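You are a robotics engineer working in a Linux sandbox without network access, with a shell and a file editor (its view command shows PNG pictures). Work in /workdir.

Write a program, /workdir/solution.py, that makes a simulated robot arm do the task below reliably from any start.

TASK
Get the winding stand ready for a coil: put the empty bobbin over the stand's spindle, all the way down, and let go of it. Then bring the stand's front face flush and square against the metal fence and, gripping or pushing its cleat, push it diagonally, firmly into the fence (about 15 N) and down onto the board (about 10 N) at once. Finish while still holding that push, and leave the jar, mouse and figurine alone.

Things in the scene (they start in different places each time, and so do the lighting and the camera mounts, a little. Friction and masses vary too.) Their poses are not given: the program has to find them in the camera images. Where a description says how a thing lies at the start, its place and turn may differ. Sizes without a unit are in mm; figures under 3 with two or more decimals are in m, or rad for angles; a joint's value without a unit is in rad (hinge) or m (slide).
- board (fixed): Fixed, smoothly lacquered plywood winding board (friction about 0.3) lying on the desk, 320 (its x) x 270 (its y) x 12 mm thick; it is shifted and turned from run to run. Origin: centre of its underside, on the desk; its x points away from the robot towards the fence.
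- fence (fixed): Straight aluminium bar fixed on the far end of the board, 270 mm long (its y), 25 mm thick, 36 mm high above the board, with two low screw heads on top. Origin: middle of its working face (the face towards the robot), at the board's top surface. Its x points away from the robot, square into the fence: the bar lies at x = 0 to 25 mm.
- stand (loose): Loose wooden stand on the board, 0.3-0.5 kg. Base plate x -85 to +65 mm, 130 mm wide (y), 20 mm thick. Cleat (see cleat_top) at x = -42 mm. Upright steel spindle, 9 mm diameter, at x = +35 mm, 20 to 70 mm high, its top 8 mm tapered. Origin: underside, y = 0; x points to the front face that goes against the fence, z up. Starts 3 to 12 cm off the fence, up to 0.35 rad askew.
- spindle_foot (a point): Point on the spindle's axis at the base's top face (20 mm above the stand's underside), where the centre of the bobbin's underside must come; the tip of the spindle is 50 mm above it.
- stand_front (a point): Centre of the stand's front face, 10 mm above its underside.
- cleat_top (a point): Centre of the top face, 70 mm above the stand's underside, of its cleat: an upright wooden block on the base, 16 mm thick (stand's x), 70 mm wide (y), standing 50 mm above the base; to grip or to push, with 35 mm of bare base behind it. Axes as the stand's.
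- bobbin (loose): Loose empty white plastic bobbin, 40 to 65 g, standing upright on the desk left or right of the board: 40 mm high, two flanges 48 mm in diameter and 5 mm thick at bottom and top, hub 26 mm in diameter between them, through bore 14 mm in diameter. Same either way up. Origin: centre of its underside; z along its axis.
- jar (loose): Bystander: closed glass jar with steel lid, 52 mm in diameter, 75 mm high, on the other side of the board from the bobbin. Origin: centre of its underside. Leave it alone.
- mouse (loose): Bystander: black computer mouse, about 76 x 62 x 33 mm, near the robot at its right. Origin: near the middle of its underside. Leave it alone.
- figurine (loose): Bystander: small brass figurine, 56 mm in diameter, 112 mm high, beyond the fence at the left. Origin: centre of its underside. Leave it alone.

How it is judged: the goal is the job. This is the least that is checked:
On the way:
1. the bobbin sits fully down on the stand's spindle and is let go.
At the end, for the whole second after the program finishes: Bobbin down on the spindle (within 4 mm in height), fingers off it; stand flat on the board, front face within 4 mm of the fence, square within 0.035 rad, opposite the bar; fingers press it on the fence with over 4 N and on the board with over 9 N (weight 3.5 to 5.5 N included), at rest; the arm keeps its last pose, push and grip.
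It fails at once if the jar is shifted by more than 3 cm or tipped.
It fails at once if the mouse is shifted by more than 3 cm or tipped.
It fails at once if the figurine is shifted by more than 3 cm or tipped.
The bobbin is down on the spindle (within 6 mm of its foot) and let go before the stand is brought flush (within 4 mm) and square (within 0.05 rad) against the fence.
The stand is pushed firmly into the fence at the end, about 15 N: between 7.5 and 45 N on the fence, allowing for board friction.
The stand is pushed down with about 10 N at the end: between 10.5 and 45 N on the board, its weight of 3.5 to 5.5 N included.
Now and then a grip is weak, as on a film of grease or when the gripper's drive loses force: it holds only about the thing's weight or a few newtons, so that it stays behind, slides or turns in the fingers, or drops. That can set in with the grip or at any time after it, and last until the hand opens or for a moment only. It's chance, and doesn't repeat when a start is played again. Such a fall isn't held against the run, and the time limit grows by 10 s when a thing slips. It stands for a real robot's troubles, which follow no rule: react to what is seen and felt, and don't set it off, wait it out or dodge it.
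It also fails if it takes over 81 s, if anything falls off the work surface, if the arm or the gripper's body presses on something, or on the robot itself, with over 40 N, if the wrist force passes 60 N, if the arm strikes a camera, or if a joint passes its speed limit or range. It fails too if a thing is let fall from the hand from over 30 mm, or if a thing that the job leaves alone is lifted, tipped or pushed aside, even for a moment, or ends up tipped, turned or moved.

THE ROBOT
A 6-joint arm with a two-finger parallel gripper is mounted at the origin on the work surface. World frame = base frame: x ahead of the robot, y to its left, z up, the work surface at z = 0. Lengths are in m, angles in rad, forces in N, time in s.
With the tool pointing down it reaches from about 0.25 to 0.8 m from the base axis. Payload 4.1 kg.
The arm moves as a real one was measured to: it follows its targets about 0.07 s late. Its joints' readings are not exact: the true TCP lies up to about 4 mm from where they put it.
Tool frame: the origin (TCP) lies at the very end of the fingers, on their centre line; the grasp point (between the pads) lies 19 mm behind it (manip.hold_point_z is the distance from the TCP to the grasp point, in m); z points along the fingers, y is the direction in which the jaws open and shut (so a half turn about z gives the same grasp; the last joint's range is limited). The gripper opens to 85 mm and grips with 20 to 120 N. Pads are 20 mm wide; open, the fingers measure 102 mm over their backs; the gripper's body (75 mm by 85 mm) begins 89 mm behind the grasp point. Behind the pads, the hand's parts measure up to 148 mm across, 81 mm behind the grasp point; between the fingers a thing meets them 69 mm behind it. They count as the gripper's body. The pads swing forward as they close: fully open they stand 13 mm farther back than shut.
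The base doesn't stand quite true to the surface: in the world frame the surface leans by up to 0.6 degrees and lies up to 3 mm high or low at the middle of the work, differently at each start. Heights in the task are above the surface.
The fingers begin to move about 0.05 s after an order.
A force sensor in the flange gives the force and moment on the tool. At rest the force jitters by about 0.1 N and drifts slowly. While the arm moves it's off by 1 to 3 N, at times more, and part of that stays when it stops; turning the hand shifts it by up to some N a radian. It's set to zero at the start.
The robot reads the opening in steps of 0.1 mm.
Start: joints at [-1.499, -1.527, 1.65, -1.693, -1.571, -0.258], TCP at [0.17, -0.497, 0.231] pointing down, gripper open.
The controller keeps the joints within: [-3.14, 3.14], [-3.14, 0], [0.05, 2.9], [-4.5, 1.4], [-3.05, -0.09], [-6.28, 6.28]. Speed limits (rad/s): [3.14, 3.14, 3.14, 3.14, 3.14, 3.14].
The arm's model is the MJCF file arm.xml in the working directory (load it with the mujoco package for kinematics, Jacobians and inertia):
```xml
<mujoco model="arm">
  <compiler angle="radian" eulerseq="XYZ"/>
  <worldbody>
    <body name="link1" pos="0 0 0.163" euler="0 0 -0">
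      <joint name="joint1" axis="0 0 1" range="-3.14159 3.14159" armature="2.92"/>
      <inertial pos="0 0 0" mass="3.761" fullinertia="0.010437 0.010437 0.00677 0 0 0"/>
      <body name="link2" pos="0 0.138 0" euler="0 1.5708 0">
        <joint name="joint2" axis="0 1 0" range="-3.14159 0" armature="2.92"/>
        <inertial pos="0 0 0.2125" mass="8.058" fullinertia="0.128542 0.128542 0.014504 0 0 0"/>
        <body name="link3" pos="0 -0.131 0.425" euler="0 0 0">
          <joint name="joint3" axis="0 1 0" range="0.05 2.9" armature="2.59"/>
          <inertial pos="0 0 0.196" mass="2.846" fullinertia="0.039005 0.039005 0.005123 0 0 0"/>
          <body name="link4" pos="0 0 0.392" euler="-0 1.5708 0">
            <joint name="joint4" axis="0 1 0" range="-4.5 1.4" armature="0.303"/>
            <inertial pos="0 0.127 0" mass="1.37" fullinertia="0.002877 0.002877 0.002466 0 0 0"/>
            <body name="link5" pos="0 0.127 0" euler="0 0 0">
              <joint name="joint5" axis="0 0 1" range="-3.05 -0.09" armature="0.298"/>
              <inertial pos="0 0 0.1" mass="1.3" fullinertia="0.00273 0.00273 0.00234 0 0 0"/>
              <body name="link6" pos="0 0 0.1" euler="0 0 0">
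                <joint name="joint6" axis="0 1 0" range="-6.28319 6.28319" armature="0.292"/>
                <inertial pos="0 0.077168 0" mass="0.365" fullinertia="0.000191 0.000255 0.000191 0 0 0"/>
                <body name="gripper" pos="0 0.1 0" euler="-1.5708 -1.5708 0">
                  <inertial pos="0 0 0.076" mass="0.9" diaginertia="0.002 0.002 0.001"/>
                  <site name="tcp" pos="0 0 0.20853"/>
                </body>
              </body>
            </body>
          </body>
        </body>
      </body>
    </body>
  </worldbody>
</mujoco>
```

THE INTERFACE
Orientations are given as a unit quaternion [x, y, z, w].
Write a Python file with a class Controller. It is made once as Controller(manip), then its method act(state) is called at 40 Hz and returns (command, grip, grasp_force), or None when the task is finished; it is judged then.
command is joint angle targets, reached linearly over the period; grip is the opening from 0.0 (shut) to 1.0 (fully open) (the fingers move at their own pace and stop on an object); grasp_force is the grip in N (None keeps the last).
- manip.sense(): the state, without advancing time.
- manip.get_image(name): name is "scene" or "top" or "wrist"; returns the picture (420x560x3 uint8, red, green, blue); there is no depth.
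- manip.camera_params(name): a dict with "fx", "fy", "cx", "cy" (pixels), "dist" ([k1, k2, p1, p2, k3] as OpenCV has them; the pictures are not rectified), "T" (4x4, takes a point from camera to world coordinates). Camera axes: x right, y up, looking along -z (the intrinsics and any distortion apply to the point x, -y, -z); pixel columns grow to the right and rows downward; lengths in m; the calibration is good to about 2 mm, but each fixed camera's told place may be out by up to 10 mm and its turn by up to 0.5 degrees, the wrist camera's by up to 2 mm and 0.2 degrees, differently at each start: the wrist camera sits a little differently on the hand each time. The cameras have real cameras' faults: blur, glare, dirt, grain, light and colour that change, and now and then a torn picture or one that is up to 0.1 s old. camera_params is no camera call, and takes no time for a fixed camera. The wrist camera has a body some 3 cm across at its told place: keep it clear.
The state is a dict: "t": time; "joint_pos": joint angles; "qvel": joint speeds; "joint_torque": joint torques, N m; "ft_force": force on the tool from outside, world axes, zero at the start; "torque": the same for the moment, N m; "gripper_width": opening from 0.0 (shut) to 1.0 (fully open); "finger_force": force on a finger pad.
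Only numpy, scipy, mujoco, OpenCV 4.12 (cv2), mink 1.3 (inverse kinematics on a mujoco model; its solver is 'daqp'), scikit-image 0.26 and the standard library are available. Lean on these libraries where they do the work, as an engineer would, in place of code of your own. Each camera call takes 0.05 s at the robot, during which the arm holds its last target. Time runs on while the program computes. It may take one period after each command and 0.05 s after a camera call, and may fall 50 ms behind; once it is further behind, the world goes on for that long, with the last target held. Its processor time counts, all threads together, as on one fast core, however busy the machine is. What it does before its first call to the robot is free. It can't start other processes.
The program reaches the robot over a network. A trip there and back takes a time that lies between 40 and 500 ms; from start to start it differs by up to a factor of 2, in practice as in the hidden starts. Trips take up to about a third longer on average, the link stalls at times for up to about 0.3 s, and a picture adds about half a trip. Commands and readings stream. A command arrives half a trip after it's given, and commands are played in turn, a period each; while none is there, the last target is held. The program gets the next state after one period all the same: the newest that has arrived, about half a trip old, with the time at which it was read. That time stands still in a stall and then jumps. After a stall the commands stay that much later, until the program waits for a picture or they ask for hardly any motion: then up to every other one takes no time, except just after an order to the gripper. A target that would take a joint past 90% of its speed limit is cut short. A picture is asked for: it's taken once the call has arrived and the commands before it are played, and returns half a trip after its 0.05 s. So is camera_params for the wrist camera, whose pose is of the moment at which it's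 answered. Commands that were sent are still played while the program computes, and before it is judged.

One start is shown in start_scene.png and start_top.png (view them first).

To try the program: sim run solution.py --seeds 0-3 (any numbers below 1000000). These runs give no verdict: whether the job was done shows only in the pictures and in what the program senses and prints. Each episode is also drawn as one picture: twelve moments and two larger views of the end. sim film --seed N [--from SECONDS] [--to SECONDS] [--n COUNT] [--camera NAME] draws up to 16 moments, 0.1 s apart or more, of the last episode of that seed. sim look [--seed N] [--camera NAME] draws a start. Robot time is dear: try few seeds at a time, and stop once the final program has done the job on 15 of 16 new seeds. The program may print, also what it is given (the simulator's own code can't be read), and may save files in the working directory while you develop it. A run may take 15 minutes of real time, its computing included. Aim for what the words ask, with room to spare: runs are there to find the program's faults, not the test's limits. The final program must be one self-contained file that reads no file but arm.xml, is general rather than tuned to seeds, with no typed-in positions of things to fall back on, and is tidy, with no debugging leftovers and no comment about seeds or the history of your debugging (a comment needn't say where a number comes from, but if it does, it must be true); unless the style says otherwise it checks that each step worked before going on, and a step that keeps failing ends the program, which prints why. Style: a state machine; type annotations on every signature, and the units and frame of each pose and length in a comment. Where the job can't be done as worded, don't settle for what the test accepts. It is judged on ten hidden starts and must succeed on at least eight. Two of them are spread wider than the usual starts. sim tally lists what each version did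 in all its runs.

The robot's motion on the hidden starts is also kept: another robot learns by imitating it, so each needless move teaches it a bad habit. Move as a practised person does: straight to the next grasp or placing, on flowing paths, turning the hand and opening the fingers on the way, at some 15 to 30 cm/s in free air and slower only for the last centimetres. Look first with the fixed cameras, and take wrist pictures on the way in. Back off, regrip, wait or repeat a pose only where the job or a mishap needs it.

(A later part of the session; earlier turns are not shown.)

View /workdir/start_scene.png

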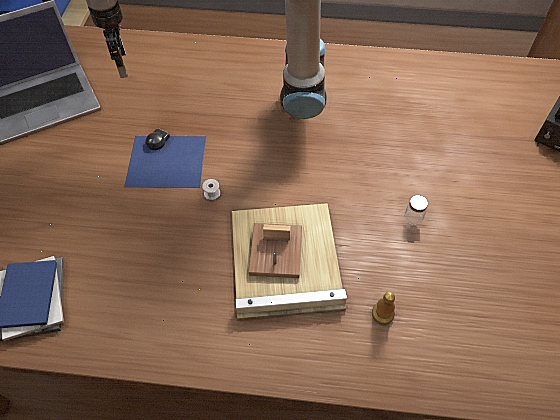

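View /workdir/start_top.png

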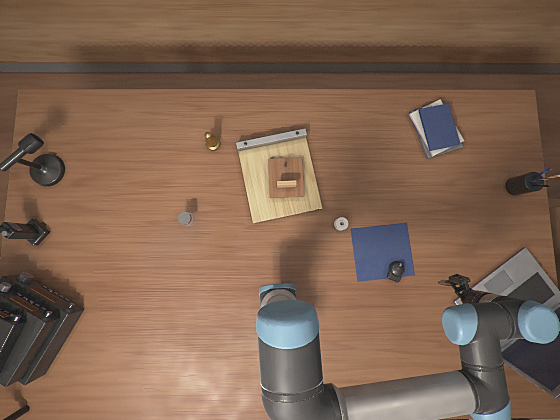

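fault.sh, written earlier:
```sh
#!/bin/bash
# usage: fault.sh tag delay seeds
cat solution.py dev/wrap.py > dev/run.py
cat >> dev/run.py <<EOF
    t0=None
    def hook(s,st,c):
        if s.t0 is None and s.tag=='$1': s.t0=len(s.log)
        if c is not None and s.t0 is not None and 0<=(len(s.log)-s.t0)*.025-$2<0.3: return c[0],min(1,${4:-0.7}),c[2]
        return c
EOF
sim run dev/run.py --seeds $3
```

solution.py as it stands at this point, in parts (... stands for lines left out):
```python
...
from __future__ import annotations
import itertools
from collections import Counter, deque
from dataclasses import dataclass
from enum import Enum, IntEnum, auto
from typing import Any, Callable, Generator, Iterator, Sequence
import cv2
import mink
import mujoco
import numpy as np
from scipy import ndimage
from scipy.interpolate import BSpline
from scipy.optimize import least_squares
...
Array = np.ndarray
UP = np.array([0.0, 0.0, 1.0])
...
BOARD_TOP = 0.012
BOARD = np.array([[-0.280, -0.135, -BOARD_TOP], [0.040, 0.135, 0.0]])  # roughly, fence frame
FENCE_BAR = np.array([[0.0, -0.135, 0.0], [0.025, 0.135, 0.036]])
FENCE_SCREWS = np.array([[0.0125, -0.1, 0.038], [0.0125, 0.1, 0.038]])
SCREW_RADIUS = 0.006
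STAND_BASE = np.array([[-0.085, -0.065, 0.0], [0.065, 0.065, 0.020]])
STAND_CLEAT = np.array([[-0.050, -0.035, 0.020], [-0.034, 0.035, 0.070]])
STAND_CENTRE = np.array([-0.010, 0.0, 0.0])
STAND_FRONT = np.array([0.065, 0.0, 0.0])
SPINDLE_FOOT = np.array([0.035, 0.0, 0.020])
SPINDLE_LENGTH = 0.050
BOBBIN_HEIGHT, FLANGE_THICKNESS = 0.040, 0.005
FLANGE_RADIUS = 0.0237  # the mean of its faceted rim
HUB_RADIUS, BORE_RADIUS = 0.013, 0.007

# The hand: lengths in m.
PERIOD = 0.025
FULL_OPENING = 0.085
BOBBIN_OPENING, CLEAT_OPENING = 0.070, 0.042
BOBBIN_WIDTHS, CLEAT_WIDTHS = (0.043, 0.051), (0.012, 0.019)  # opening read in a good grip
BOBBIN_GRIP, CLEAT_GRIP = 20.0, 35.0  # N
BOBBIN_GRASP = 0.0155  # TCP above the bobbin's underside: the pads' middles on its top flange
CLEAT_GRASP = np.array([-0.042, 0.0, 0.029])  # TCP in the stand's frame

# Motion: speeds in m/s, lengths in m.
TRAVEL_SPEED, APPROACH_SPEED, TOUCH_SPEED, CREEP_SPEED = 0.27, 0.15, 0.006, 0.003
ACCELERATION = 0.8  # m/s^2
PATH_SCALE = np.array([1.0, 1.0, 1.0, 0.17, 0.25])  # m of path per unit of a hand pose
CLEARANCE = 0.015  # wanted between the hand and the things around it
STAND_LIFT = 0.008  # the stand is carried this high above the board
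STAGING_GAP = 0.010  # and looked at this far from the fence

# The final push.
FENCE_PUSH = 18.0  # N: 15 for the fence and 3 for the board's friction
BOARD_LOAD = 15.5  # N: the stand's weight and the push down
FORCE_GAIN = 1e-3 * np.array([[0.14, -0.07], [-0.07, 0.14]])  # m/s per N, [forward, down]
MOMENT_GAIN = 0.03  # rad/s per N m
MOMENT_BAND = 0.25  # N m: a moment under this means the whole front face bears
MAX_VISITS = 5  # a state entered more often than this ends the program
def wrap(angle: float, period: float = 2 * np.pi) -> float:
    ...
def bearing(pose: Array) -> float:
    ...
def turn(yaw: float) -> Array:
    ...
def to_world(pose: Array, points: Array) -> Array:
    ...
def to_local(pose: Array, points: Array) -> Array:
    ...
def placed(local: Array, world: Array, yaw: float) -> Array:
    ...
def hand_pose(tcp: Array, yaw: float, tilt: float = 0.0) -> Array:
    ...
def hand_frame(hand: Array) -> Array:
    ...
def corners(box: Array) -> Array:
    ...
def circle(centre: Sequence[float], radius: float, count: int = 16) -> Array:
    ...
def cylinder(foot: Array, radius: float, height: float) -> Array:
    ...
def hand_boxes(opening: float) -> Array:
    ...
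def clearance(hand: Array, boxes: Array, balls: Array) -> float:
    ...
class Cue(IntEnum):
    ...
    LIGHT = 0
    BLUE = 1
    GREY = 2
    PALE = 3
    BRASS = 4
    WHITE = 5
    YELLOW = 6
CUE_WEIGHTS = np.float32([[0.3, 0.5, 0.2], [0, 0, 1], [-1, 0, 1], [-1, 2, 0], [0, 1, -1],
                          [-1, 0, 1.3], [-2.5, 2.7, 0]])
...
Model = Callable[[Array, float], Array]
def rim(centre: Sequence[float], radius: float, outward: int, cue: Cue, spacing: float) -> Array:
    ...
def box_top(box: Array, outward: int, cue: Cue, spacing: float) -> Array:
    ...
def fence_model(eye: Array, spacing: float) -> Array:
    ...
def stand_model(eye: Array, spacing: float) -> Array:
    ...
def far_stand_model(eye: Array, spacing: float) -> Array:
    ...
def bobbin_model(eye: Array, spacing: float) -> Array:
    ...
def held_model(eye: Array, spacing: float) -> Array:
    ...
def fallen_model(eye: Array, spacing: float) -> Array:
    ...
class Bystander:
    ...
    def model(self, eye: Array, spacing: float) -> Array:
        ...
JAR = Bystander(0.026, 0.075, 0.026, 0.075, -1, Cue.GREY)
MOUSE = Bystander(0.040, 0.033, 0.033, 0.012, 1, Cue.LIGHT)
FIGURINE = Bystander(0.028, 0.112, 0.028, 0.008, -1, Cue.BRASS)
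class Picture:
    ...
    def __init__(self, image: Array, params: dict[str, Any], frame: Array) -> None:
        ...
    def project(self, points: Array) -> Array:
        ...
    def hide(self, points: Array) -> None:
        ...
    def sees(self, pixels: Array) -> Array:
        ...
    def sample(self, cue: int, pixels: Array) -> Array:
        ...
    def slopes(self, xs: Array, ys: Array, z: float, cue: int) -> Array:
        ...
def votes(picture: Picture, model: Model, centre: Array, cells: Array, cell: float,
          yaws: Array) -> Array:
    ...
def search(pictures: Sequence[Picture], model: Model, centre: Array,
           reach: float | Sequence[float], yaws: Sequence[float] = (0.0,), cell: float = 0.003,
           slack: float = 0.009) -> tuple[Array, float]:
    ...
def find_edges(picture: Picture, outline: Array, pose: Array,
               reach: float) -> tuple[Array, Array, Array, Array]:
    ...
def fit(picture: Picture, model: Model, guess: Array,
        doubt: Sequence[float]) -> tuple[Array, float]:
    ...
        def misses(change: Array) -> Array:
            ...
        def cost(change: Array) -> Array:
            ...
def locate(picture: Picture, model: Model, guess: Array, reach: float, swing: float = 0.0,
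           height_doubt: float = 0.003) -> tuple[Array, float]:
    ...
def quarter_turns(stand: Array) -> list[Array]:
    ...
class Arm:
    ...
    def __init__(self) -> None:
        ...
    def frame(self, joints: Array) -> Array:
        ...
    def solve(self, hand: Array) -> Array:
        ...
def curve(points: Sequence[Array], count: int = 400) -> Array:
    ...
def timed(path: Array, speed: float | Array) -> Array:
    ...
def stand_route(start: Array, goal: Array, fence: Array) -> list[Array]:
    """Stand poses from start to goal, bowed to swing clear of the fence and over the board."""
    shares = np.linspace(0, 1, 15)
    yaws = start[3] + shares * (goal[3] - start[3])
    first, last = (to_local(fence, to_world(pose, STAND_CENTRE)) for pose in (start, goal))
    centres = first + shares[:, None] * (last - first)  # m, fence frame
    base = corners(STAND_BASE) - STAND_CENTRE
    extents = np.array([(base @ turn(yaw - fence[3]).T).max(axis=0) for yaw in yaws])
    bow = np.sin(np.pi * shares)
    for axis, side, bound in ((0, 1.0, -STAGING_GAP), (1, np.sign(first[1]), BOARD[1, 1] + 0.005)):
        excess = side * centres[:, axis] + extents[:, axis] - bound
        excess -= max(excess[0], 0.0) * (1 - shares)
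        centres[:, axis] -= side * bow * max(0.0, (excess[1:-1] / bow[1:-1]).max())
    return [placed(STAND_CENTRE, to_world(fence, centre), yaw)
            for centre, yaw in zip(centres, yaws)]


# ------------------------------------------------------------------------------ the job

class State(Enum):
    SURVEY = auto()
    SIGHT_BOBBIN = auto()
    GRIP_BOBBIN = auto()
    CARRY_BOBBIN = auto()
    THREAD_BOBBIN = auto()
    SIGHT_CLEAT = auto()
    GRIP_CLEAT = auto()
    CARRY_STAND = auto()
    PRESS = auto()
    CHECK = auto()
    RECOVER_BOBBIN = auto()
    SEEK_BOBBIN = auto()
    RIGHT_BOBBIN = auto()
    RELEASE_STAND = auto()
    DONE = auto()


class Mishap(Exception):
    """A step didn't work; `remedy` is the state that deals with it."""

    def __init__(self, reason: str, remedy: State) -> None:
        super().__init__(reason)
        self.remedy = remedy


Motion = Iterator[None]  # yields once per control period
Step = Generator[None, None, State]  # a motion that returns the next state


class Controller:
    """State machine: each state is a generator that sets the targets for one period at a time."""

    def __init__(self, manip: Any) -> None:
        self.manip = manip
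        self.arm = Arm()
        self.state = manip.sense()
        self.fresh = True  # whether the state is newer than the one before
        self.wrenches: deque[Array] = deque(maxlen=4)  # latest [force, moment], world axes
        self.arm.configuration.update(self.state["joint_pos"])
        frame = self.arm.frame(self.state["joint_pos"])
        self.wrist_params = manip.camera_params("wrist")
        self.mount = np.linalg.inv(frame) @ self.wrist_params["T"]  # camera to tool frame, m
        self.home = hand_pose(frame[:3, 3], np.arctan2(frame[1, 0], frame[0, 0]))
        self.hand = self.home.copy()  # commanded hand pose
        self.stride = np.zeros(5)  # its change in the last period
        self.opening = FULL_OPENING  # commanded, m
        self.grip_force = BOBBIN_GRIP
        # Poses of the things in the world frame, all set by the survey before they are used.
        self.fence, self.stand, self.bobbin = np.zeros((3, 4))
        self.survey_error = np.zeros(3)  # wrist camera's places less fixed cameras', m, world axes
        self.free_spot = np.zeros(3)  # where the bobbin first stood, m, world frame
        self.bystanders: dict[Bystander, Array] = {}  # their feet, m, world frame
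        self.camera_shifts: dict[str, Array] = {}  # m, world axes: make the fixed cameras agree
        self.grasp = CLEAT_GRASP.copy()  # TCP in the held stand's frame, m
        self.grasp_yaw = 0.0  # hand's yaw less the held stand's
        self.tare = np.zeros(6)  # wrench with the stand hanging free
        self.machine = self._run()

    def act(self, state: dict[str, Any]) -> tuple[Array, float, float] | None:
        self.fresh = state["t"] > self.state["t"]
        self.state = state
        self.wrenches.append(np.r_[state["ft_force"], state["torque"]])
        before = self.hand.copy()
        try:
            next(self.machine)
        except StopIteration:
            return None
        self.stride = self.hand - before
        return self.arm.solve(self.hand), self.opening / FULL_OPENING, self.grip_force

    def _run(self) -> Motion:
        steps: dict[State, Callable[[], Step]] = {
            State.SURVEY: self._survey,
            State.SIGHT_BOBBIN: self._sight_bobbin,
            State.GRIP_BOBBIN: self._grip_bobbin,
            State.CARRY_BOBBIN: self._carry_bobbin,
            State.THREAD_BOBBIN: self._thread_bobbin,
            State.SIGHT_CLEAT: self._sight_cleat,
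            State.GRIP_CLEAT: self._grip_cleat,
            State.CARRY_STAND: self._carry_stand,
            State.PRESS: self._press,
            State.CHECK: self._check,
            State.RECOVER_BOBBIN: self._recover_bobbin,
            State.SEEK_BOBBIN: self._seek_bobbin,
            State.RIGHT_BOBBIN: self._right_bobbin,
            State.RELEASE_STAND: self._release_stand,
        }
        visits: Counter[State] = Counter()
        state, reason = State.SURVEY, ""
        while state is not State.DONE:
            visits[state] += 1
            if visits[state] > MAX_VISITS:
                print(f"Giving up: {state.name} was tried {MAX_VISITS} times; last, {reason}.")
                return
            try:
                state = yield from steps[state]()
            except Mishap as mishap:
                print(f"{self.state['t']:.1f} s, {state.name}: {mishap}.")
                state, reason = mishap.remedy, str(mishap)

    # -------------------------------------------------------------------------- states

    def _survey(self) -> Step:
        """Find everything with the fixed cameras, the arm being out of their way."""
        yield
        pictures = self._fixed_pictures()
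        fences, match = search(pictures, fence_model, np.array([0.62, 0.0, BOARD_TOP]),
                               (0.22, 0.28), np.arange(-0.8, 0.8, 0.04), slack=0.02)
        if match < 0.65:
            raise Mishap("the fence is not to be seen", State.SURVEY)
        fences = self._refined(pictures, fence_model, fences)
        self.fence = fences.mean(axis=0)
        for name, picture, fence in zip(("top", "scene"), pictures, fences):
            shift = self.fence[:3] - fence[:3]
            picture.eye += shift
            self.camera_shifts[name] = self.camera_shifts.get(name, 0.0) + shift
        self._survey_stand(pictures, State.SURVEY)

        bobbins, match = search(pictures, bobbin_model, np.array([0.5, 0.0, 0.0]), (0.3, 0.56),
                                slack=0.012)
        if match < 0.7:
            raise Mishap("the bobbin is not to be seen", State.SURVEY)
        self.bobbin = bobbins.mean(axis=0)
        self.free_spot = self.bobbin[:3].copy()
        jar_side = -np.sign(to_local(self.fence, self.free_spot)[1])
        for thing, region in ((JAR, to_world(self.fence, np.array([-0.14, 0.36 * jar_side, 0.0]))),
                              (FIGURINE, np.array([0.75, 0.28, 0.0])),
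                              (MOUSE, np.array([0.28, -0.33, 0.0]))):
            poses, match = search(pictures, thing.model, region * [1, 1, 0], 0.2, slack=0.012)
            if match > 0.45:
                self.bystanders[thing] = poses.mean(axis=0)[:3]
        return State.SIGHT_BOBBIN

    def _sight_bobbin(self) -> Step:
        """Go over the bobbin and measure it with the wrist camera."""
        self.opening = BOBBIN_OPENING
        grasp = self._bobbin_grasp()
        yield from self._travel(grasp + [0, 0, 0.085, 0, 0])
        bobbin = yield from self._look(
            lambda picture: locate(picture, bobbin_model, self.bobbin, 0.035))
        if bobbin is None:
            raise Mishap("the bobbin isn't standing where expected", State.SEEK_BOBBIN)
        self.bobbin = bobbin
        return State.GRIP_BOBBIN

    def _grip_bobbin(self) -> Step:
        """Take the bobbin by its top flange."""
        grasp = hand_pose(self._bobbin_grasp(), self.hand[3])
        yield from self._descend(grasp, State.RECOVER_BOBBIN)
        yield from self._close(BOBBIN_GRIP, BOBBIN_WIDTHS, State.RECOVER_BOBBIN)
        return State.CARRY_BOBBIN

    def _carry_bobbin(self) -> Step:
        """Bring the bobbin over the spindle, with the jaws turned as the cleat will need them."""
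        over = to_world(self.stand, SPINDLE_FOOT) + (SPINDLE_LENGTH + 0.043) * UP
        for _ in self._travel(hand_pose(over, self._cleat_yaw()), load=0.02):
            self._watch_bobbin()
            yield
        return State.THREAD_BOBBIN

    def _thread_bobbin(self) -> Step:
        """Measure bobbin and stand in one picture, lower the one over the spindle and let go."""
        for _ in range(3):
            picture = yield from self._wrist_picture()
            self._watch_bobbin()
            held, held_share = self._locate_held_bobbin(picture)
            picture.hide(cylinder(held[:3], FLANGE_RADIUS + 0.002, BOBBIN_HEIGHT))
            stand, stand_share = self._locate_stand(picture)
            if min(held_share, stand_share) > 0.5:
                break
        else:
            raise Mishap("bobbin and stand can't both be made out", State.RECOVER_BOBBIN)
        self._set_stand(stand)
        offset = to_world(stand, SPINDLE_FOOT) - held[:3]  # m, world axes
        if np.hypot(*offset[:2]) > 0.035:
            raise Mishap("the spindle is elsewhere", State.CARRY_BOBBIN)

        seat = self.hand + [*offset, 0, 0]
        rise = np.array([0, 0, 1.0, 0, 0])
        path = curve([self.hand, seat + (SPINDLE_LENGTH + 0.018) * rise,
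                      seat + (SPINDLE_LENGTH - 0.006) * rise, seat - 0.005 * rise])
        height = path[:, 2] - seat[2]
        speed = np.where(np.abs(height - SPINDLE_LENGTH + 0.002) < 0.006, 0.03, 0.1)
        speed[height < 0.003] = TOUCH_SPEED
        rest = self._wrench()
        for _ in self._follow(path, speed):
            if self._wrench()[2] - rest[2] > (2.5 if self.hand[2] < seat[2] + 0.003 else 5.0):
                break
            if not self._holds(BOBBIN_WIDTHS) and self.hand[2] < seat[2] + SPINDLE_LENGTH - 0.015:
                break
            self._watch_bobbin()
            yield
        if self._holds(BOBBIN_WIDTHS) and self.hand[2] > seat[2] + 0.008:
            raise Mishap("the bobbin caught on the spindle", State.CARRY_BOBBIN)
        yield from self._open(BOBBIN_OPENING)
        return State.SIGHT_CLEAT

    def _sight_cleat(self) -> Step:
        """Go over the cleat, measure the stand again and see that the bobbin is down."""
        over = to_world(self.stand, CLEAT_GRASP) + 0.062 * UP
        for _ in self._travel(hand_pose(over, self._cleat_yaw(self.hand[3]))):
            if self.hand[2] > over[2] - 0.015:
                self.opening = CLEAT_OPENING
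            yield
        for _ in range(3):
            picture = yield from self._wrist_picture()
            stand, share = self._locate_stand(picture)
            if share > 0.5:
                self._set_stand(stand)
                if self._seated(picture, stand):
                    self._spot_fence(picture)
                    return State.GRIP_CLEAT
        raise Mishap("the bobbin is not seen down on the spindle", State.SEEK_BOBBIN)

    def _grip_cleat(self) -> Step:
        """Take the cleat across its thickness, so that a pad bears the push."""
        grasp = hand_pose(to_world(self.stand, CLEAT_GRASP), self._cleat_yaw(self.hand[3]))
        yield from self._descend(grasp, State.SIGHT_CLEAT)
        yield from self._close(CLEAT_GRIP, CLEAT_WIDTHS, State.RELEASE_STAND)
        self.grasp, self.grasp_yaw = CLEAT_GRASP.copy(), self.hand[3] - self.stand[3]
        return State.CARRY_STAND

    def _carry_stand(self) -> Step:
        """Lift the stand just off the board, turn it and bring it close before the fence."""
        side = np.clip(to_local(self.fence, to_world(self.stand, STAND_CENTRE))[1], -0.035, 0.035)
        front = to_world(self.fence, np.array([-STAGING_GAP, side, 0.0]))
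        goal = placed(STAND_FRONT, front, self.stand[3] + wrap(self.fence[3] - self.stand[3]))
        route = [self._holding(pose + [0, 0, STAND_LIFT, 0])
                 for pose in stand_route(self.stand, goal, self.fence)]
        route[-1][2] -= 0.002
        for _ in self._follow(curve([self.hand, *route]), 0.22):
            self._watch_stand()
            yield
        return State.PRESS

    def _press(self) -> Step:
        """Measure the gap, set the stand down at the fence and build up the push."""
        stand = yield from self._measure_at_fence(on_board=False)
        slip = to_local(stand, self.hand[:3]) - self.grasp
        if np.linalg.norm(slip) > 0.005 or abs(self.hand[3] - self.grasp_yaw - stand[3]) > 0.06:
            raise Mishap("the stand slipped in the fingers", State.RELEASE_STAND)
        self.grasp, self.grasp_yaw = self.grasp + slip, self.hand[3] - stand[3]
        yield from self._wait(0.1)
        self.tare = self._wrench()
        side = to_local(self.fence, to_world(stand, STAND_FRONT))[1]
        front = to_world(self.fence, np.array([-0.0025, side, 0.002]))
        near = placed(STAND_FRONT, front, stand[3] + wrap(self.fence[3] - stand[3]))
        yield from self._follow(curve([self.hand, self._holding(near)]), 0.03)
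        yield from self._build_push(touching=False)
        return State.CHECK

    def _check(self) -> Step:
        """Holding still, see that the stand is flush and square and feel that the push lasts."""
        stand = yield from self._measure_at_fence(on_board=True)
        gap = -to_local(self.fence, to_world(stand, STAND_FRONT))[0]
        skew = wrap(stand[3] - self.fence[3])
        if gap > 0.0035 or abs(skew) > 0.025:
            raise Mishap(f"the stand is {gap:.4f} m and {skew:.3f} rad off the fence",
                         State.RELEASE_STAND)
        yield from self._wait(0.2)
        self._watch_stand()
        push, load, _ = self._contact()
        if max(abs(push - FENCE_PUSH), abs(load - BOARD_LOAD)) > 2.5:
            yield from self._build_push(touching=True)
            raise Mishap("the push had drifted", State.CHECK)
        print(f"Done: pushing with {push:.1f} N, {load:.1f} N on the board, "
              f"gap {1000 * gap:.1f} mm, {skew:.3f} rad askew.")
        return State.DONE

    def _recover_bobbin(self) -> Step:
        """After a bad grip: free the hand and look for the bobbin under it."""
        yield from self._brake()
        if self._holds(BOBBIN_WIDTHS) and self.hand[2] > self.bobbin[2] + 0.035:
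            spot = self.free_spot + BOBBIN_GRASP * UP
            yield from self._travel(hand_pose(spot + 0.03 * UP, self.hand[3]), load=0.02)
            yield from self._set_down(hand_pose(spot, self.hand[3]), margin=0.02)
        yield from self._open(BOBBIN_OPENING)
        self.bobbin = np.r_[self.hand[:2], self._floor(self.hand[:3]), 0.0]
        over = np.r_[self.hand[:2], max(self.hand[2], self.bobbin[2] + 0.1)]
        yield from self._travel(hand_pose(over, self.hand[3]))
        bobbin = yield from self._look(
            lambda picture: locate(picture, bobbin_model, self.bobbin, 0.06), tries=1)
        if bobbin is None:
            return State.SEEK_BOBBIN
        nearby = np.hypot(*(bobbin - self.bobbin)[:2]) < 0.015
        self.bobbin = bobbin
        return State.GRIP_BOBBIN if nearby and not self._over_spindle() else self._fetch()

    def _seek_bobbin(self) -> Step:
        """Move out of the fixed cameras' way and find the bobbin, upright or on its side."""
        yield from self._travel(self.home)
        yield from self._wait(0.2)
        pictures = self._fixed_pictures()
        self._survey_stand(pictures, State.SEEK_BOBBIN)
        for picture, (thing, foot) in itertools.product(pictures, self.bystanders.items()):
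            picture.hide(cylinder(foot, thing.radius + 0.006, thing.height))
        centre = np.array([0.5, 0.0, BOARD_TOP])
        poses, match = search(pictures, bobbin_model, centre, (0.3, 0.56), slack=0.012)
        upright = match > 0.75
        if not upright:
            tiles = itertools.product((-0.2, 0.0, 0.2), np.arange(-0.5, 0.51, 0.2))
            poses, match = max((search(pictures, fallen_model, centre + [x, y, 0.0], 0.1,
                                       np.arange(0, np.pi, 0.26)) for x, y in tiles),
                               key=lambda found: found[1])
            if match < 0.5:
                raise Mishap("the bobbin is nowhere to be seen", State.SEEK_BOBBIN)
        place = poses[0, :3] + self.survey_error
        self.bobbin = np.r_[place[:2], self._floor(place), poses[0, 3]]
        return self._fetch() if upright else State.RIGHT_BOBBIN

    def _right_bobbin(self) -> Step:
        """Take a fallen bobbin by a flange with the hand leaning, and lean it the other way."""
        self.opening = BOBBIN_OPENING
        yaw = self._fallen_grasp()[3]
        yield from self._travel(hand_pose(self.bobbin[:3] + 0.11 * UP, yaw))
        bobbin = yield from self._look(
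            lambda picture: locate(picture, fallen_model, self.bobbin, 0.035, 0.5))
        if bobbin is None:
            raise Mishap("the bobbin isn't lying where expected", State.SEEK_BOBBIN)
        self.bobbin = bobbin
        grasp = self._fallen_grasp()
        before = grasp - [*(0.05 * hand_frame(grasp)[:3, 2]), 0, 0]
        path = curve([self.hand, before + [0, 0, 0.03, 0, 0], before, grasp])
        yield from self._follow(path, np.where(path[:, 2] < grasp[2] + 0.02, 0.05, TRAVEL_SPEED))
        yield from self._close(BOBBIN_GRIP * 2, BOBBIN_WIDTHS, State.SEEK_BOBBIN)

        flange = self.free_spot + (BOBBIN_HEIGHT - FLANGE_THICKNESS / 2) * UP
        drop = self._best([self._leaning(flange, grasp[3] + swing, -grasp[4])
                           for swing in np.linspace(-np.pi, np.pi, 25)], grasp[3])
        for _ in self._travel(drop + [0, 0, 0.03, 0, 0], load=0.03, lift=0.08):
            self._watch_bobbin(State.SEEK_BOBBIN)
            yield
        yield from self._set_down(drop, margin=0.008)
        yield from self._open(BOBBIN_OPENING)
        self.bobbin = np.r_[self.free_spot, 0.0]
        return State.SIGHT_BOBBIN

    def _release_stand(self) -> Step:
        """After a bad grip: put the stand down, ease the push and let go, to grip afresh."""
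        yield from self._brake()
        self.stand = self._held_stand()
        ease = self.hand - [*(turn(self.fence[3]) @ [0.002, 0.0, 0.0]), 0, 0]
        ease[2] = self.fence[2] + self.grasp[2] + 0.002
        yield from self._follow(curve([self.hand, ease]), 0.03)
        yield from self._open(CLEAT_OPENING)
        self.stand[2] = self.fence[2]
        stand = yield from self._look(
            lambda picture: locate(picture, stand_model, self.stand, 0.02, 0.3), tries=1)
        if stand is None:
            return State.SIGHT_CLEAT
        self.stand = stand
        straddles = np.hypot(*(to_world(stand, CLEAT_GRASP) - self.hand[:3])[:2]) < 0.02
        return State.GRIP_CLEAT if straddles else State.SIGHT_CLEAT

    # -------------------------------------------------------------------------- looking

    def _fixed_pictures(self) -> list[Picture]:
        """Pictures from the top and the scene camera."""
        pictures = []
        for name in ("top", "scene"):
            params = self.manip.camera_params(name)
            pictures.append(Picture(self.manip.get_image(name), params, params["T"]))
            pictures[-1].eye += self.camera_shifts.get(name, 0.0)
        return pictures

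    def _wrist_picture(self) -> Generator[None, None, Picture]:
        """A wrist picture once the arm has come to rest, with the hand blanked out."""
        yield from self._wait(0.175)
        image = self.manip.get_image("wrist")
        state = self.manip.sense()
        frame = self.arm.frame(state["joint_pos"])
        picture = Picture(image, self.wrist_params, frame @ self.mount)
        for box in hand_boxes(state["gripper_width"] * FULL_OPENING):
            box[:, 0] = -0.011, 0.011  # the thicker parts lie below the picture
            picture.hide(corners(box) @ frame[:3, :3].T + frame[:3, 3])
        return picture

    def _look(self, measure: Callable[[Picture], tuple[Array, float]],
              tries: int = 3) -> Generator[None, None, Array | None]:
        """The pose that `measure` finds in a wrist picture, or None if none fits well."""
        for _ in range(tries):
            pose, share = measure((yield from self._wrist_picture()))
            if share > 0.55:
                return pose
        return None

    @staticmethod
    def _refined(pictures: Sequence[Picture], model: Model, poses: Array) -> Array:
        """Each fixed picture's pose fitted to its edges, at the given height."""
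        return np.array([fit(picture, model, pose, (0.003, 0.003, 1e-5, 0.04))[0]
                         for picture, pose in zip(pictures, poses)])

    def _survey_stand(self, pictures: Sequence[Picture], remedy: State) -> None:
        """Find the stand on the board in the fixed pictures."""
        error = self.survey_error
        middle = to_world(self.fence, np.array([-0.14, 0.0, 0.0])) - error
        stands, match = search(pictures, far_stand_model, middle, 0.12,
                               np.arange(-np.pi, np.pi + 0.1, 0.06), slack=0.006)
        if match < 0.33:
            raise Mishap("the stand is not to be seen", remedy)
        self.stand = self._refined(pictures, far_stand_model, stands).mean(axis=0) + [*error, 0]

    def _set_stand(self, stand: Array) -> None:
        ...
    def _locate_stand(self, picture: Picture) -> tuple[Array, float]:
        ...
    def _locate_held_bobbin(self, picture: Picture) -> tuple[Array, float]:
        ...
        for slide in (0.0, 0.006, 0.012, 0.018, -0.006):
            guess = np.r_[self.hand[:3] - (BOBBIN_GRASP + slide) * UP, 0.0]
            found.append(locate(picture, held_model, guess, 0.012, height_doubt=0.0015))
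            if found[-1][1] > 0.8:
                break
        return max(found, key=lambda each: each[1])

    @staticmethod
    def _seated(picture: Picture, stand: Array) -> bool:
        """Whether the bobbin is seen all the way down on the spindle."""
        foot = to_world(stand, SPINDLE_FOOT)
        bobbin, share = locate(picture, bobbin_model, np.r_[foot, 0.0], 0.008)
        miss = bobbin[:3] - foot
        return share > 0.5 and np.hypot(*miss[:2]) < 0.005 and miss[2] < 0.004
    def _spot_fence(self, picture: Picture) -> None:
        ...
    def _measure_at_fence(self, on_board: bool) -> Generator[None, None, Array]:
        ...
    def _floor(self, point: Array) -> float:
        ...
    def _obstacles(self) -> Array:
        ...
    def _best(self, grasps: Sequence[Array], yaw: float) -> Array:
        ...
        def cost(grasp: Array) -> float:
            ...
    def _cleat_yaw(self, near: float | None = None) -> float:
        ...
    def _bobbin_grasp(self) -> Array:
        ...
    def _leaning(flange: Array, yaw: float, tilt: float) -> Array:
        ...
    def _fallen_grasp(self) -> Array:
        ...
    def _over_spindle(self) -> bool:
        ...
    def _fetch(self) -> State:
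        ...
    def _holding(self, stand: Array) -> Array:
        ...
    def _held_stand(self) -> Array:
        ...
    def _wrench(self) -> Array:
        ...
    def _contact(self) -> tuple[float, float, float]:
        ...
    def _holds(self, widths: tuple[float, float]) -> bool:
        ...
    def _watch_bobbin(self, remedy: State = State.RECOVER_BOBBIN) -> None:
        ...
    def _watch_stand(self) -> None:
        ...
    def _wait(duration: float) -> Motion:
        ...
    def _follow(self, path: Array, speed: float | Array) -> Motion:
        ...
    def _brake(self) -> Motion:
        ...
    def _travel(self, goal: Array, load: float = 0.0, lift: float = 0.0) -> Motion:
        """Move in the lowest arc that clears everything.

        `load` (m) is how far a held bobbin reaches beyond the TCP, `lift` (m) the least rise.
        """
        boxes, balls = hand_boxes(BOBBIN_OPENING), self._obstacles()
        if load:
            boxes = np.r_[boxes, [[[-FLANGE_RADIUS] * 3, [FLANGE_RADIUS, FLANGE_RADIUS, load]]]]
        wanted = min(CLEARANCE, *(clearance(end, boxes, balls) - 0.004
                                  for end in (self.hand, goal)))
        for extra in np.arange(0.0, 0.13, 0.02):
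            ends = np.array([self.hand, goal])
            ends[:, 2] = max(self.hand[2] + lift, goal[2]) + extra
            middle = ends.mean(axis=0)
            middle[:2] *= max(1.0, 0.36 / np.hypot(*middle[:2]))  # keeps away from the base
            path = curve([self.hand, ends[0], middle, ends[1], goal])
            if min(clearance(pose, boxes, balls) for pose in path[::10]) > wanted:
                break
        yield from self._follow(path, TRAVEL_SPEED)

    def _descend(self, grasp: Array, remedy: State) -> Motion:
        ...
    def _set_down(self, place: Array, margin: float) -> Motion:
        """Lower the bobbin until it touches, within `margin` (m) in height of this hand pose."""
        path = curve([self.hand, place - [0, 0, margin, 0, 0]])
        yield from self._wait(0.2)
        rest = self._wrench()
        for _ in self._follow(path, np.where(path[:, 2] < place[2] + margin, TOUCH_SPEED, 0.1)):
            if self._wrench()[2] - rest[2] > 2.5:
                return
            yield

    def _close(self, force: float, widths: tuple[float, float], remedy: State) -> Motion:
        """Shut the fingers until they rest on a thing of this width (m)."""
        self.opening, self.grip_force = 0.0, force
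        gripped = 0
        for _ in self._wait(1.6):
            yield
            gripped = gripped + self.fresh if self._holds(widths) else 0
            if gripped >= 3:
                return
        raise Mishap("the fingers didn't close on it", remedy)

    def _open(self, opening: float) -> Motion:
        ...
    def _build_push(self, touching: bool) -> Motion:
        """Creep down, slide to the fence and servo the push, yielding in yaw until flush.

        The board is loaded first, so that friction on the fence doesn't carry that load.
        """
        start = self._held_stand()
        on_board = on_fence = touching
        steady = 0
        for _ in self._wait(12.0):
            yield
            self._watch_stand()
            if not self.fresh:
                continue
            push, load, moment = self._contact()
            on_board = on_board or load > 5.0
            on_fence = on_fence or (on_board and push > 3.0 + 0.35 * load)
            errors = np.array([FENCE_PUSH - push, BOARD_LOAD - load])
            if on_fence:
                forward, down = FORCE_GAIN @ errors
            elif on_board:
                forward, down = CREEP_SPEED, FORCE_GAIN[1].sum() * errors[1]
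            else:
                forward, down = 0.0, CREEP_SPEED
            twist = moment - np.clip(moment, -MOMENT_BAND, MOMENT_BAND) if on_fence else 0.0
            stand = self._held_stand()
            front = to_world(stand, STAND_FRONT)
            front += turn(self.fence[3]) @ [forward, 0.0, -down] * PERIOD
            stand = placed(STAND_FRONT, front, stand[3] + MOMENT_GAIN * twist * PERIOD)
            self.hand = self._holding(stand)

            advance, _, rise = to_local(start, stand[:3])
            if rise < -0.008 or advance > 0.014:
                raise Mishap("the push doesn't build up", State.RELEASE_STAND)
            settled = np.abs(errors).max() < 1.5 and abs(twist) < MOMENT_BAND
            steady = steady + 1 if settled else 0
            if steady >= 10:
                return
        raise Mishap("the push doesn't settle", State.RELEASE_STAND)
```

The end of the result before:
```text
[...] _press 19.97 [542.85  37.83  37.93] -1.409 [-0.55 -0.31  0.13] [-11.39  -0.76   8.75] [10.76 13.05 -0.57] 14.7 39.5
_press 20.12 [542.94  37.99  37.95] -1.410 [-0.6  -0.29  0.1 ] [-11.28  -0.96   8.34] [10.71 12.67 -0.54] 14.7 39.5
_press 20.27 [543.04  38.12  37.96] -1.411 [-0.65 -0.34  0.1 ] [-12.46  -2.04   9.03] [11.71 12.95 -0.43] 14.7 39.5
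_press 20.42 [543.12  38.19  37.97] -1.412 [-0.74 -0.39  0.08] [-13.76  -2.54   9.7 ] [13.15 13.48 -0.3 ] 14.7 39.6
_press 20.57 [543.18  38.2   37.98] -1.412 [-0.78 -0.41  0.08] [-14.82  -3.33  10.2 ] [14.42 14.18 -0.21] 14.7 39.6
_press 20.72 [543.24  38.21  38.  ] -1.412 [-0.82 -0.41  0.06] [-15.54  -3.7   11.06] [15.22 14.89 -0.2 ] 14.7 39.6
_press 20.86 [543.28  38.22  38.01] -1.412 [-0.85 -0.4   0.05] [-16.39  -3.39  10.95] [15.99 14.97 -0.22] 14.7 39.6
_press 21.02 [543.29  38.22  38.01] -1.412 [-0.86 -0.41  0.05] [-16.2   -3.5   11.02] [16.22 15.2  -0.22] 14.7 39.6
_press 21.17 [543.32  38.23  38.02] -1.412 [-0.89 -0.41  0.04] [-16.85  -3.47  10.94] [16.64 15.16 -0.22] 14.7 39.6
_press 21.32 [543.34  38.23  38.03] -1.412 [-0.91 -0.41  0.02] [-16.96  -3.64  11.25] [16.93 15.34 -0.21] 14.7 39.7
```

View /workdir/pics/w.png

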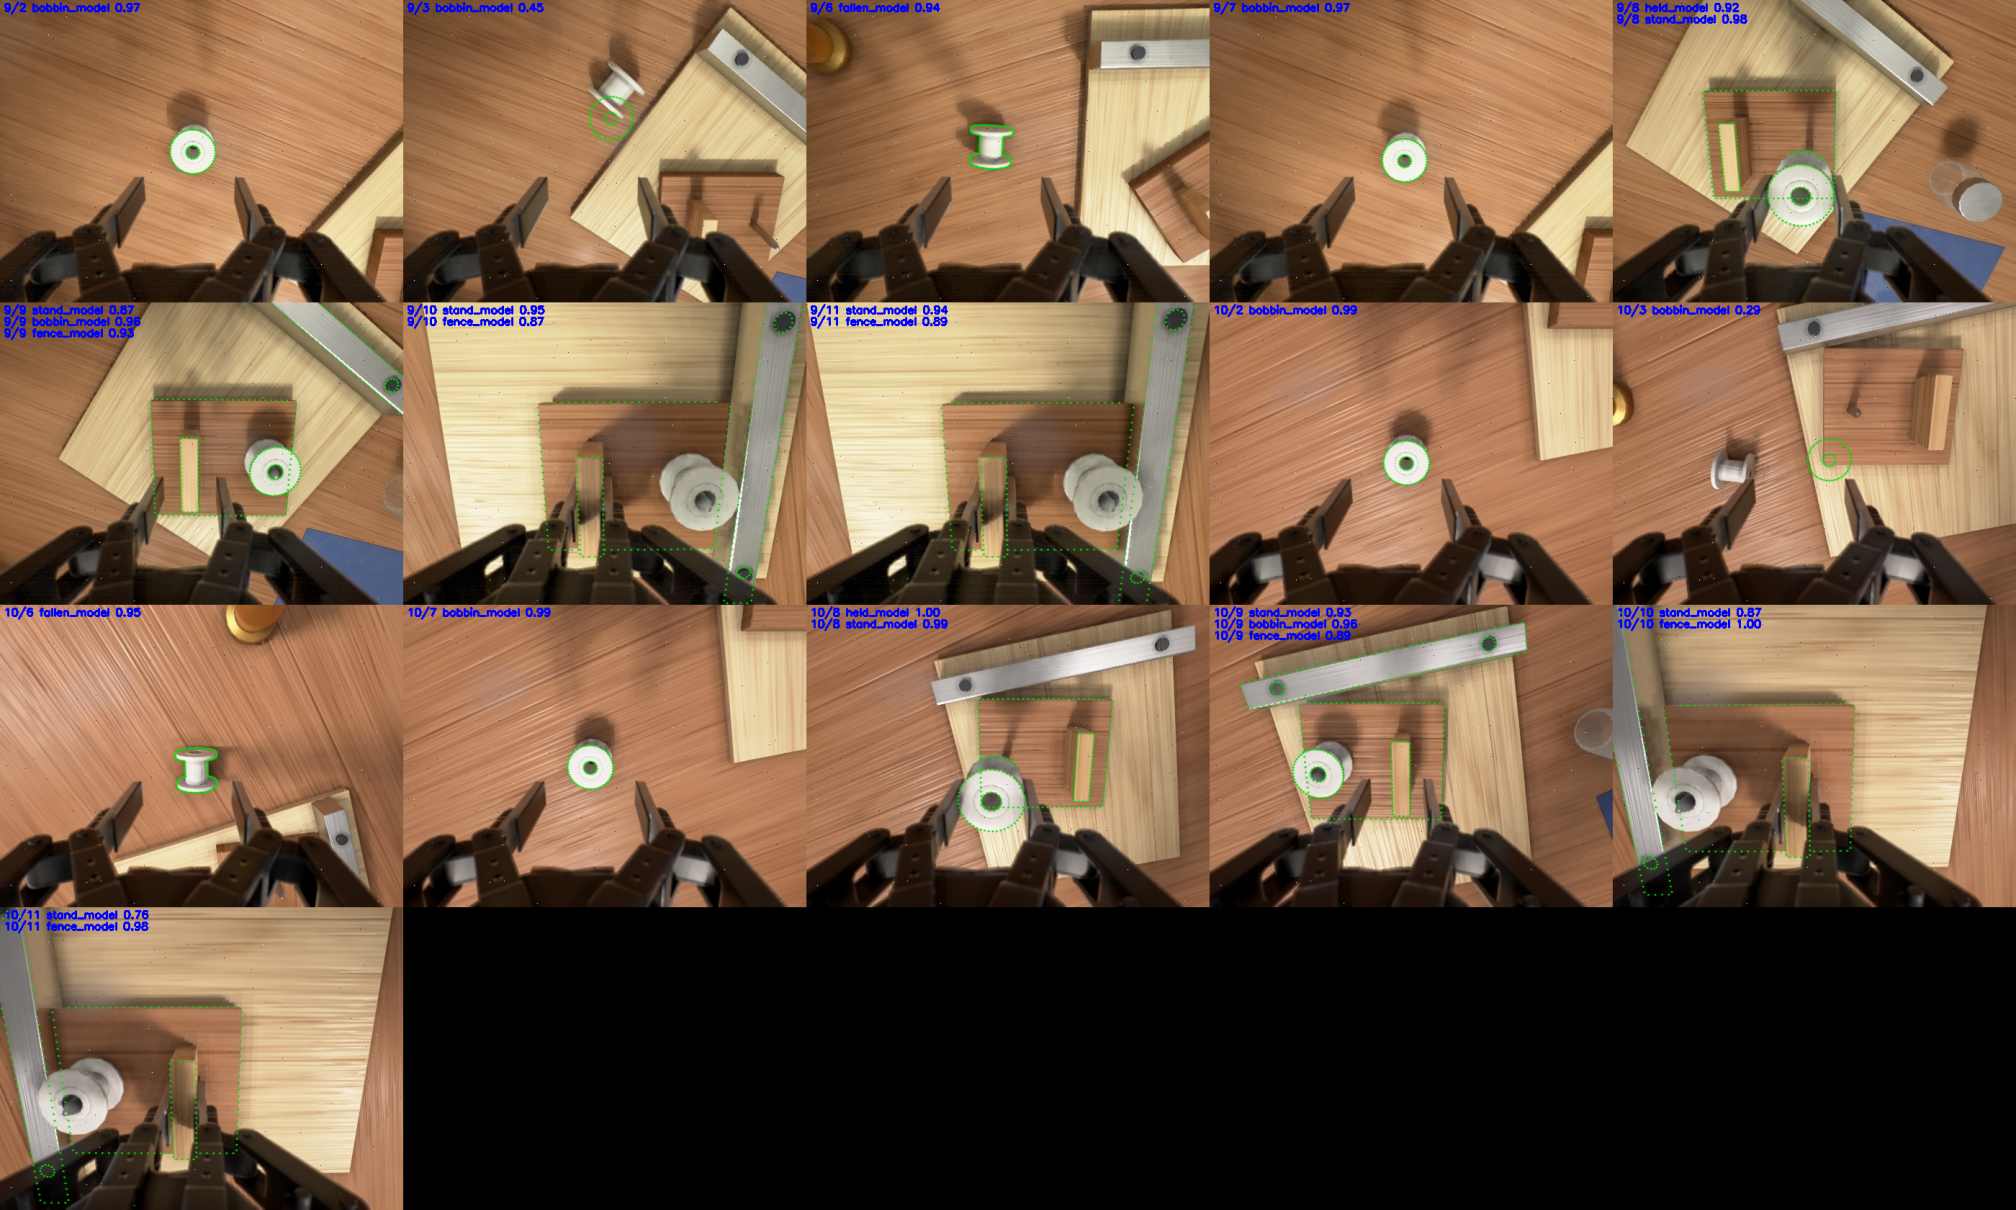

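```bash
cd /workdir; python - <<'E'
s=open('solution.py').read()
def R(a,b):
    global s
    assert s.count(a)==1,(a,s.count(a)); s=s.replace(a,b)
def between(a,b,new):
    global s
    i=s.index(a); j=s.index(b,i); s=s[:i]+new+s[j:]
R("20.0, 35.0  # N","20.0, 25.0  # N")
R("STAND_LIFT = 0.008","STAND_LIFT = 0.007")
R("        route[-1][2] -= 0.002\n","")
R('''0.22):
            self._watch_stand()
''','''0.22):
            self._watch_stand()
            if self._wrench()[2] - self.empty_lift > 10.0:
                raise Mishap("the stand drags on the board", State.RELEASE_STAND)
''')
R('''        self.tare = np.zeros(6)''','''        self.empty_lift = 0.0  # vertical force read with the hand empty, N
        self.tare = np.zeros(6)''')
R('''        yield from self._descend(grasp, State.SIGHT_CLEAT)
''','''        self.empty_lift = self._wrench()[2]
        yield from self._descend(grasp, State.SIGHT_CLEAT)
''')
between("        slip = to_local(stand, self.hand[:3])","        side = to_local(self.fence, to_world(stand, STAND_FRONT))[1]",'''        yield from self._wait(0.1)
        self.tare = self._wrench()
        slip = to_local(stand, self.hand[:3]) - self.grasp
        hangs = self.empty_lift - self.tare[2] > 1.2
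        if not hangs or np.linalg.norm(slip) > 0.006:
            raise Mishap("the stand slipped in the fingers", State.RELEASE_STAND)
        slip[2] = max(slip[2], 0.0)
        self.grasp, self.grasp_yaw = self.grasp + slip, self.hand[3] - stand[3]
''')
between("        self.bobbin = np.r_[self.hand[:2], self._floor","    def _seek_bobbin",'''        over = np.r_[self.hand[:2], max(self.hand[2], self._floor(self.hand[:3]) + 0.1)]
        yield from self._travel(hand_pose(over, self.hand[3]))
        picture = yield from self._wrist_picture()
        self._hide_bystanders(picture)
        bobbin, share = self._locate_dropped(picture, bobbin_model, [0.0])
        if share > 0.7:
            self.bobbin = bobbin
            below = np.hypot(*(bobbin[:2] - self.hand[:2])) < 0.015
            return State.GRIP_BOBBIN if below and not self._over_spindle() else self._fetch()
        bobbin, share = self._locate_dropped(picture, fallen_model, np.arange(0, np.pi, 0.2))
        if share > 0.7:
            self.bobbin = bobbin
            return State.RIGHT_BOBBIN
        return State.SEEK_BOBBIN

''')
R('''        for picture, (thing, foot) in itertools.product(pictures, self.bystanders.items()):
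            picture.hide(cylinder(foot, thing.radius + 0.006, thing.height))
''','''        for picture in pictures:
            self._hide_bystanders(picture)
''')
R('''        bobbin = yield from self._look(
            lambda picture: locate(picture, fallen_model, self.bobbin, 0.035, 0.5))
        if bobbin is None:
            raise Mishap("the bobbin isn't lying where expected", State.SEEK_BOBBIN)
        self.bobbin = bobbin
''','''        for _ in range(5):
            bobbin = yield from self._look(
                lambda picture: locate(picture, fallen_model, self.bobbin, 0.05, 0.5))
            if bobbin is None:
                raise Mishap("the bobbin isn't lying where expected", State.SEEK_BOBBIN)
            rolled, self.bobbin = np.hypot(*(bobbin - self.bobbin)[:2]), bobbin
            if rolled < 0.002:
                break
''')
between("        self.stand = self._held_stand()\n        ease","        yield from self._open(CLEAT_OPENING)",'''        self.stand = self._held_stand()
        ease = self.hand - [*(turn(self.fence[3]) @ [0.0015, 0.0, 0.0]), 0, 0]
        yield from self._follow(curve([self.hand, ease]), 0.03)
        yield from self._wait(0.15)
        if self.empty_lift - self._wrench()[2] > 2.0:
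            yield from self._set_down(self.hand, margin=STAND_LIFT)
''')
R('''    def _survey_stand(''','''    def _hide_bystanders(self, picture: Picture) -> None:
        for thing, foot in self.bystanders.items():
            picture.hide(cylinder(foot, thing.radius + 0.006, thing.height))

    def _survey_stand(''')
R('''    @staticmethod
    def _seated(''','''    def _locate_dropped(self, picture: Picture, model: Model,
                        yaws: Sequence[float]) -> tuple[Array, float]:
        """A dropped bobbin in a wrist picture, on whichever surface it has come to."""
        below = np.r_[self.hand[:2], self._floor(self.hand[:3])]
        guess = search([picture], model, below, 0.13, yaws, 0.002, slack=0.0)[0][0]
        guess[2] = self._floor(guess[:3])
        return locate(picture, model, guess, 0.025, 0.2 if len(yaws) > 1 else 0.0)

    @staticmethod
    def _seated(''')
R("if share > 0.55:","if share > 0.6:")
R('''            ends[:, 2] = max(self.hand[2] + lift, goal[2]) + extra
''','''            top = max(self.hand[2] + lift, goal[2])
            ends[:, 2] = np.array([top, min(top, goal[2] + 0.04 + lift)]) + extra
''')
R('''"""Lower the bobbin until it touches''','''"""Lower what is held until it touches''')
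R('''            if self._wrench()[2] - rest[2] > 2.5:
                return
''','''            if self._wrench()[2] - rest[2] > 2.0:
                return
''')
R('''            gripped = gripped + self.fresh if self._holds(widths) else 0
''','''            firm = self._holds(widths) and self.state["finger_force"] > force / 2
            gripped = gripped + self.fresh if firm else 0
''')
R("the fingers didn't close on it","the fingers didn't get a firm hold")
R('''        steady = 0
        for _ in self._wait(12.0):''','''        lowest = self.hand[2] - (0.002 if touching else 0.008)  # any lower, the fingers slide
        steady = 0
        for _ in self._wait(10.0):''')
R('''            on_board = on_board or load > 5.0
''','''            if not on_board and load > 5.0:
                on_board, lowest = True, self.hand[2] - 0.002
''')
R('''            advance, _, rise = to_local(start, stand[:3])
            if rise < -0.008 or advance > 0.014:''','''            if self.hand[2] < lowest or to_local(start, stand[:3])[0] > 0.014:''')
open('solution.py','w').write(s)
E
dev/fault.sh _carry_stand 0.7 12 0.3;  dev/fault.sh _check 0.0 13 0.3; dev/fault.sh _carry_bobbin 1.4 14-15
```

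```text
seed 12: ran (20.48 s, 0.58 s of it while the program computed)
  peaks (forces smoothed over 0.04 s; joint_speed as a share of its limit): {'wrist_N': 20.85, 'joint_speed': 0.53}
  printed:
    12.6 s, CARRY_STAND: the grip on the cleat gave way.
    Done: pushing with 17.6 N, 14.7 N on the board, gap 0.8 mm, 0.007 rad askew.
    _survey@0.0 _sight_bobbin@0.1 _grip_bobbin@3.2 _carry_bobbin@4.6 _thread_bobbin@7.0 _sight_cleat@9.4 _grip_cleat@10.5 _carry_stand@11.7 _release_stand@12.6 _grip_cleat@13.5 _carry_stand@14.5 _press@15.7 _check@18.6
    /workdir/data/r_011.pkl
seed 12 drawn, picture: /workdir/pics/film_22_12.png
1 run
seed 13: ran (25.87 s, 0.67 s of it while the program computed)
  peaks (forces smoothed over 0.04 s; joint_speed as a share of its limit): {'wrist_N': 33.36, 'joint_speed': 0.34}
  printed:
    16.3 s, CHECK: the grip on the cleat gave way.
    18.1 s, CARRY_STAND: the stand drags on the board.
    Done: pushing with 17.6 N, 15.8 N on the board, gap -1.3 mm, 0.001 rad askew.
    _survey@0.0 _sight_bobbin@0.1 _grip_bobbin@3.6 _carry_bobbin@5.0 _thread_bobbin@7.4 _sight_cleat@9.8 _grip_cleat@10.8 _carry_stand@12.2 _press@12.8 _check@16.1 _release_stand@16.3 _grip_cleat@17.3 _carry_stand@18.1 _release_stand@18.1 _grip_cleat@18.9 _carry_stand@19.6 _press@20.0 _check@23.9
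    /workdir/data/r_012.pkl
seed 13 drawn, picture: /workdir/pics/film_23_13.png
1 run
seed 14: ran (36.27 s, 0.69 s of it while the program computed)
  peaks (forces smoothed over 0.04 s; joint_speed as a share of its limit): {'wrist_N': 20.99, 'joint_speed': 0.47}
  printed:
    8.1 s, CARRY_BOBBIN: the bobbin slipped out.
    Done: pushing with 17.1 N, 15.6 N on the board, gap 1.4 mm, -0.011 rad askew.
    _survey@0.1 _sight_bobbin@0.1 _grip_bobbin@5.1 _carry_bobbin@6.5 _recover_bobbin@8.1 _right_bobbin@8.6 _sight_bobbin@17.8 _grip_bobbin@20.2 _carry_bobbin@21.8 _thread_bobbin@24.2 _sight_cleat@26.8 _grip_cleat@27.8 _carry_stand@29.2 _press@30.4 _check@34.3
    /workdir/data/r_014.pkl
seed 15: ran (25.17 s, 0.55 s of it while the program computed)
  peaks (forces smoothed over 0.04 s; joint_speed as a share of its limit): {'wrist_N': 20.44, 'joint_speed': 0.39}
  printed:
    8.5 s, THREAD_BOBBIN: the bobbin slipped out.
    Done: pushing with 17.1 N, 15.9 N on the board, gap 1.5 mm, 0.010 rad askew.
    _survey@0.0 _sight_bobbin@0.1 _grip_bobbin@5.0 _carry_bobbin@6.5 _thread_bobbin@8.3 _recover_bobbin@8.5 _sight_bobbin@10.0 _grip_bobbin@11.1 _carry_bobbin@12.6 _thread_bobbin@13.6 _sight_cleat@15.9 _grip_cleat@17.0 _carry_stand@18.3 _press@19.1 _check@23.2
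    /workdir/data/r_013.pkl
seed 14 drawn, picture: /workdir/pics/film_25_14.png
seed 15 drawn, picture: /workdir/pics/film_25_15.png
2 run
```

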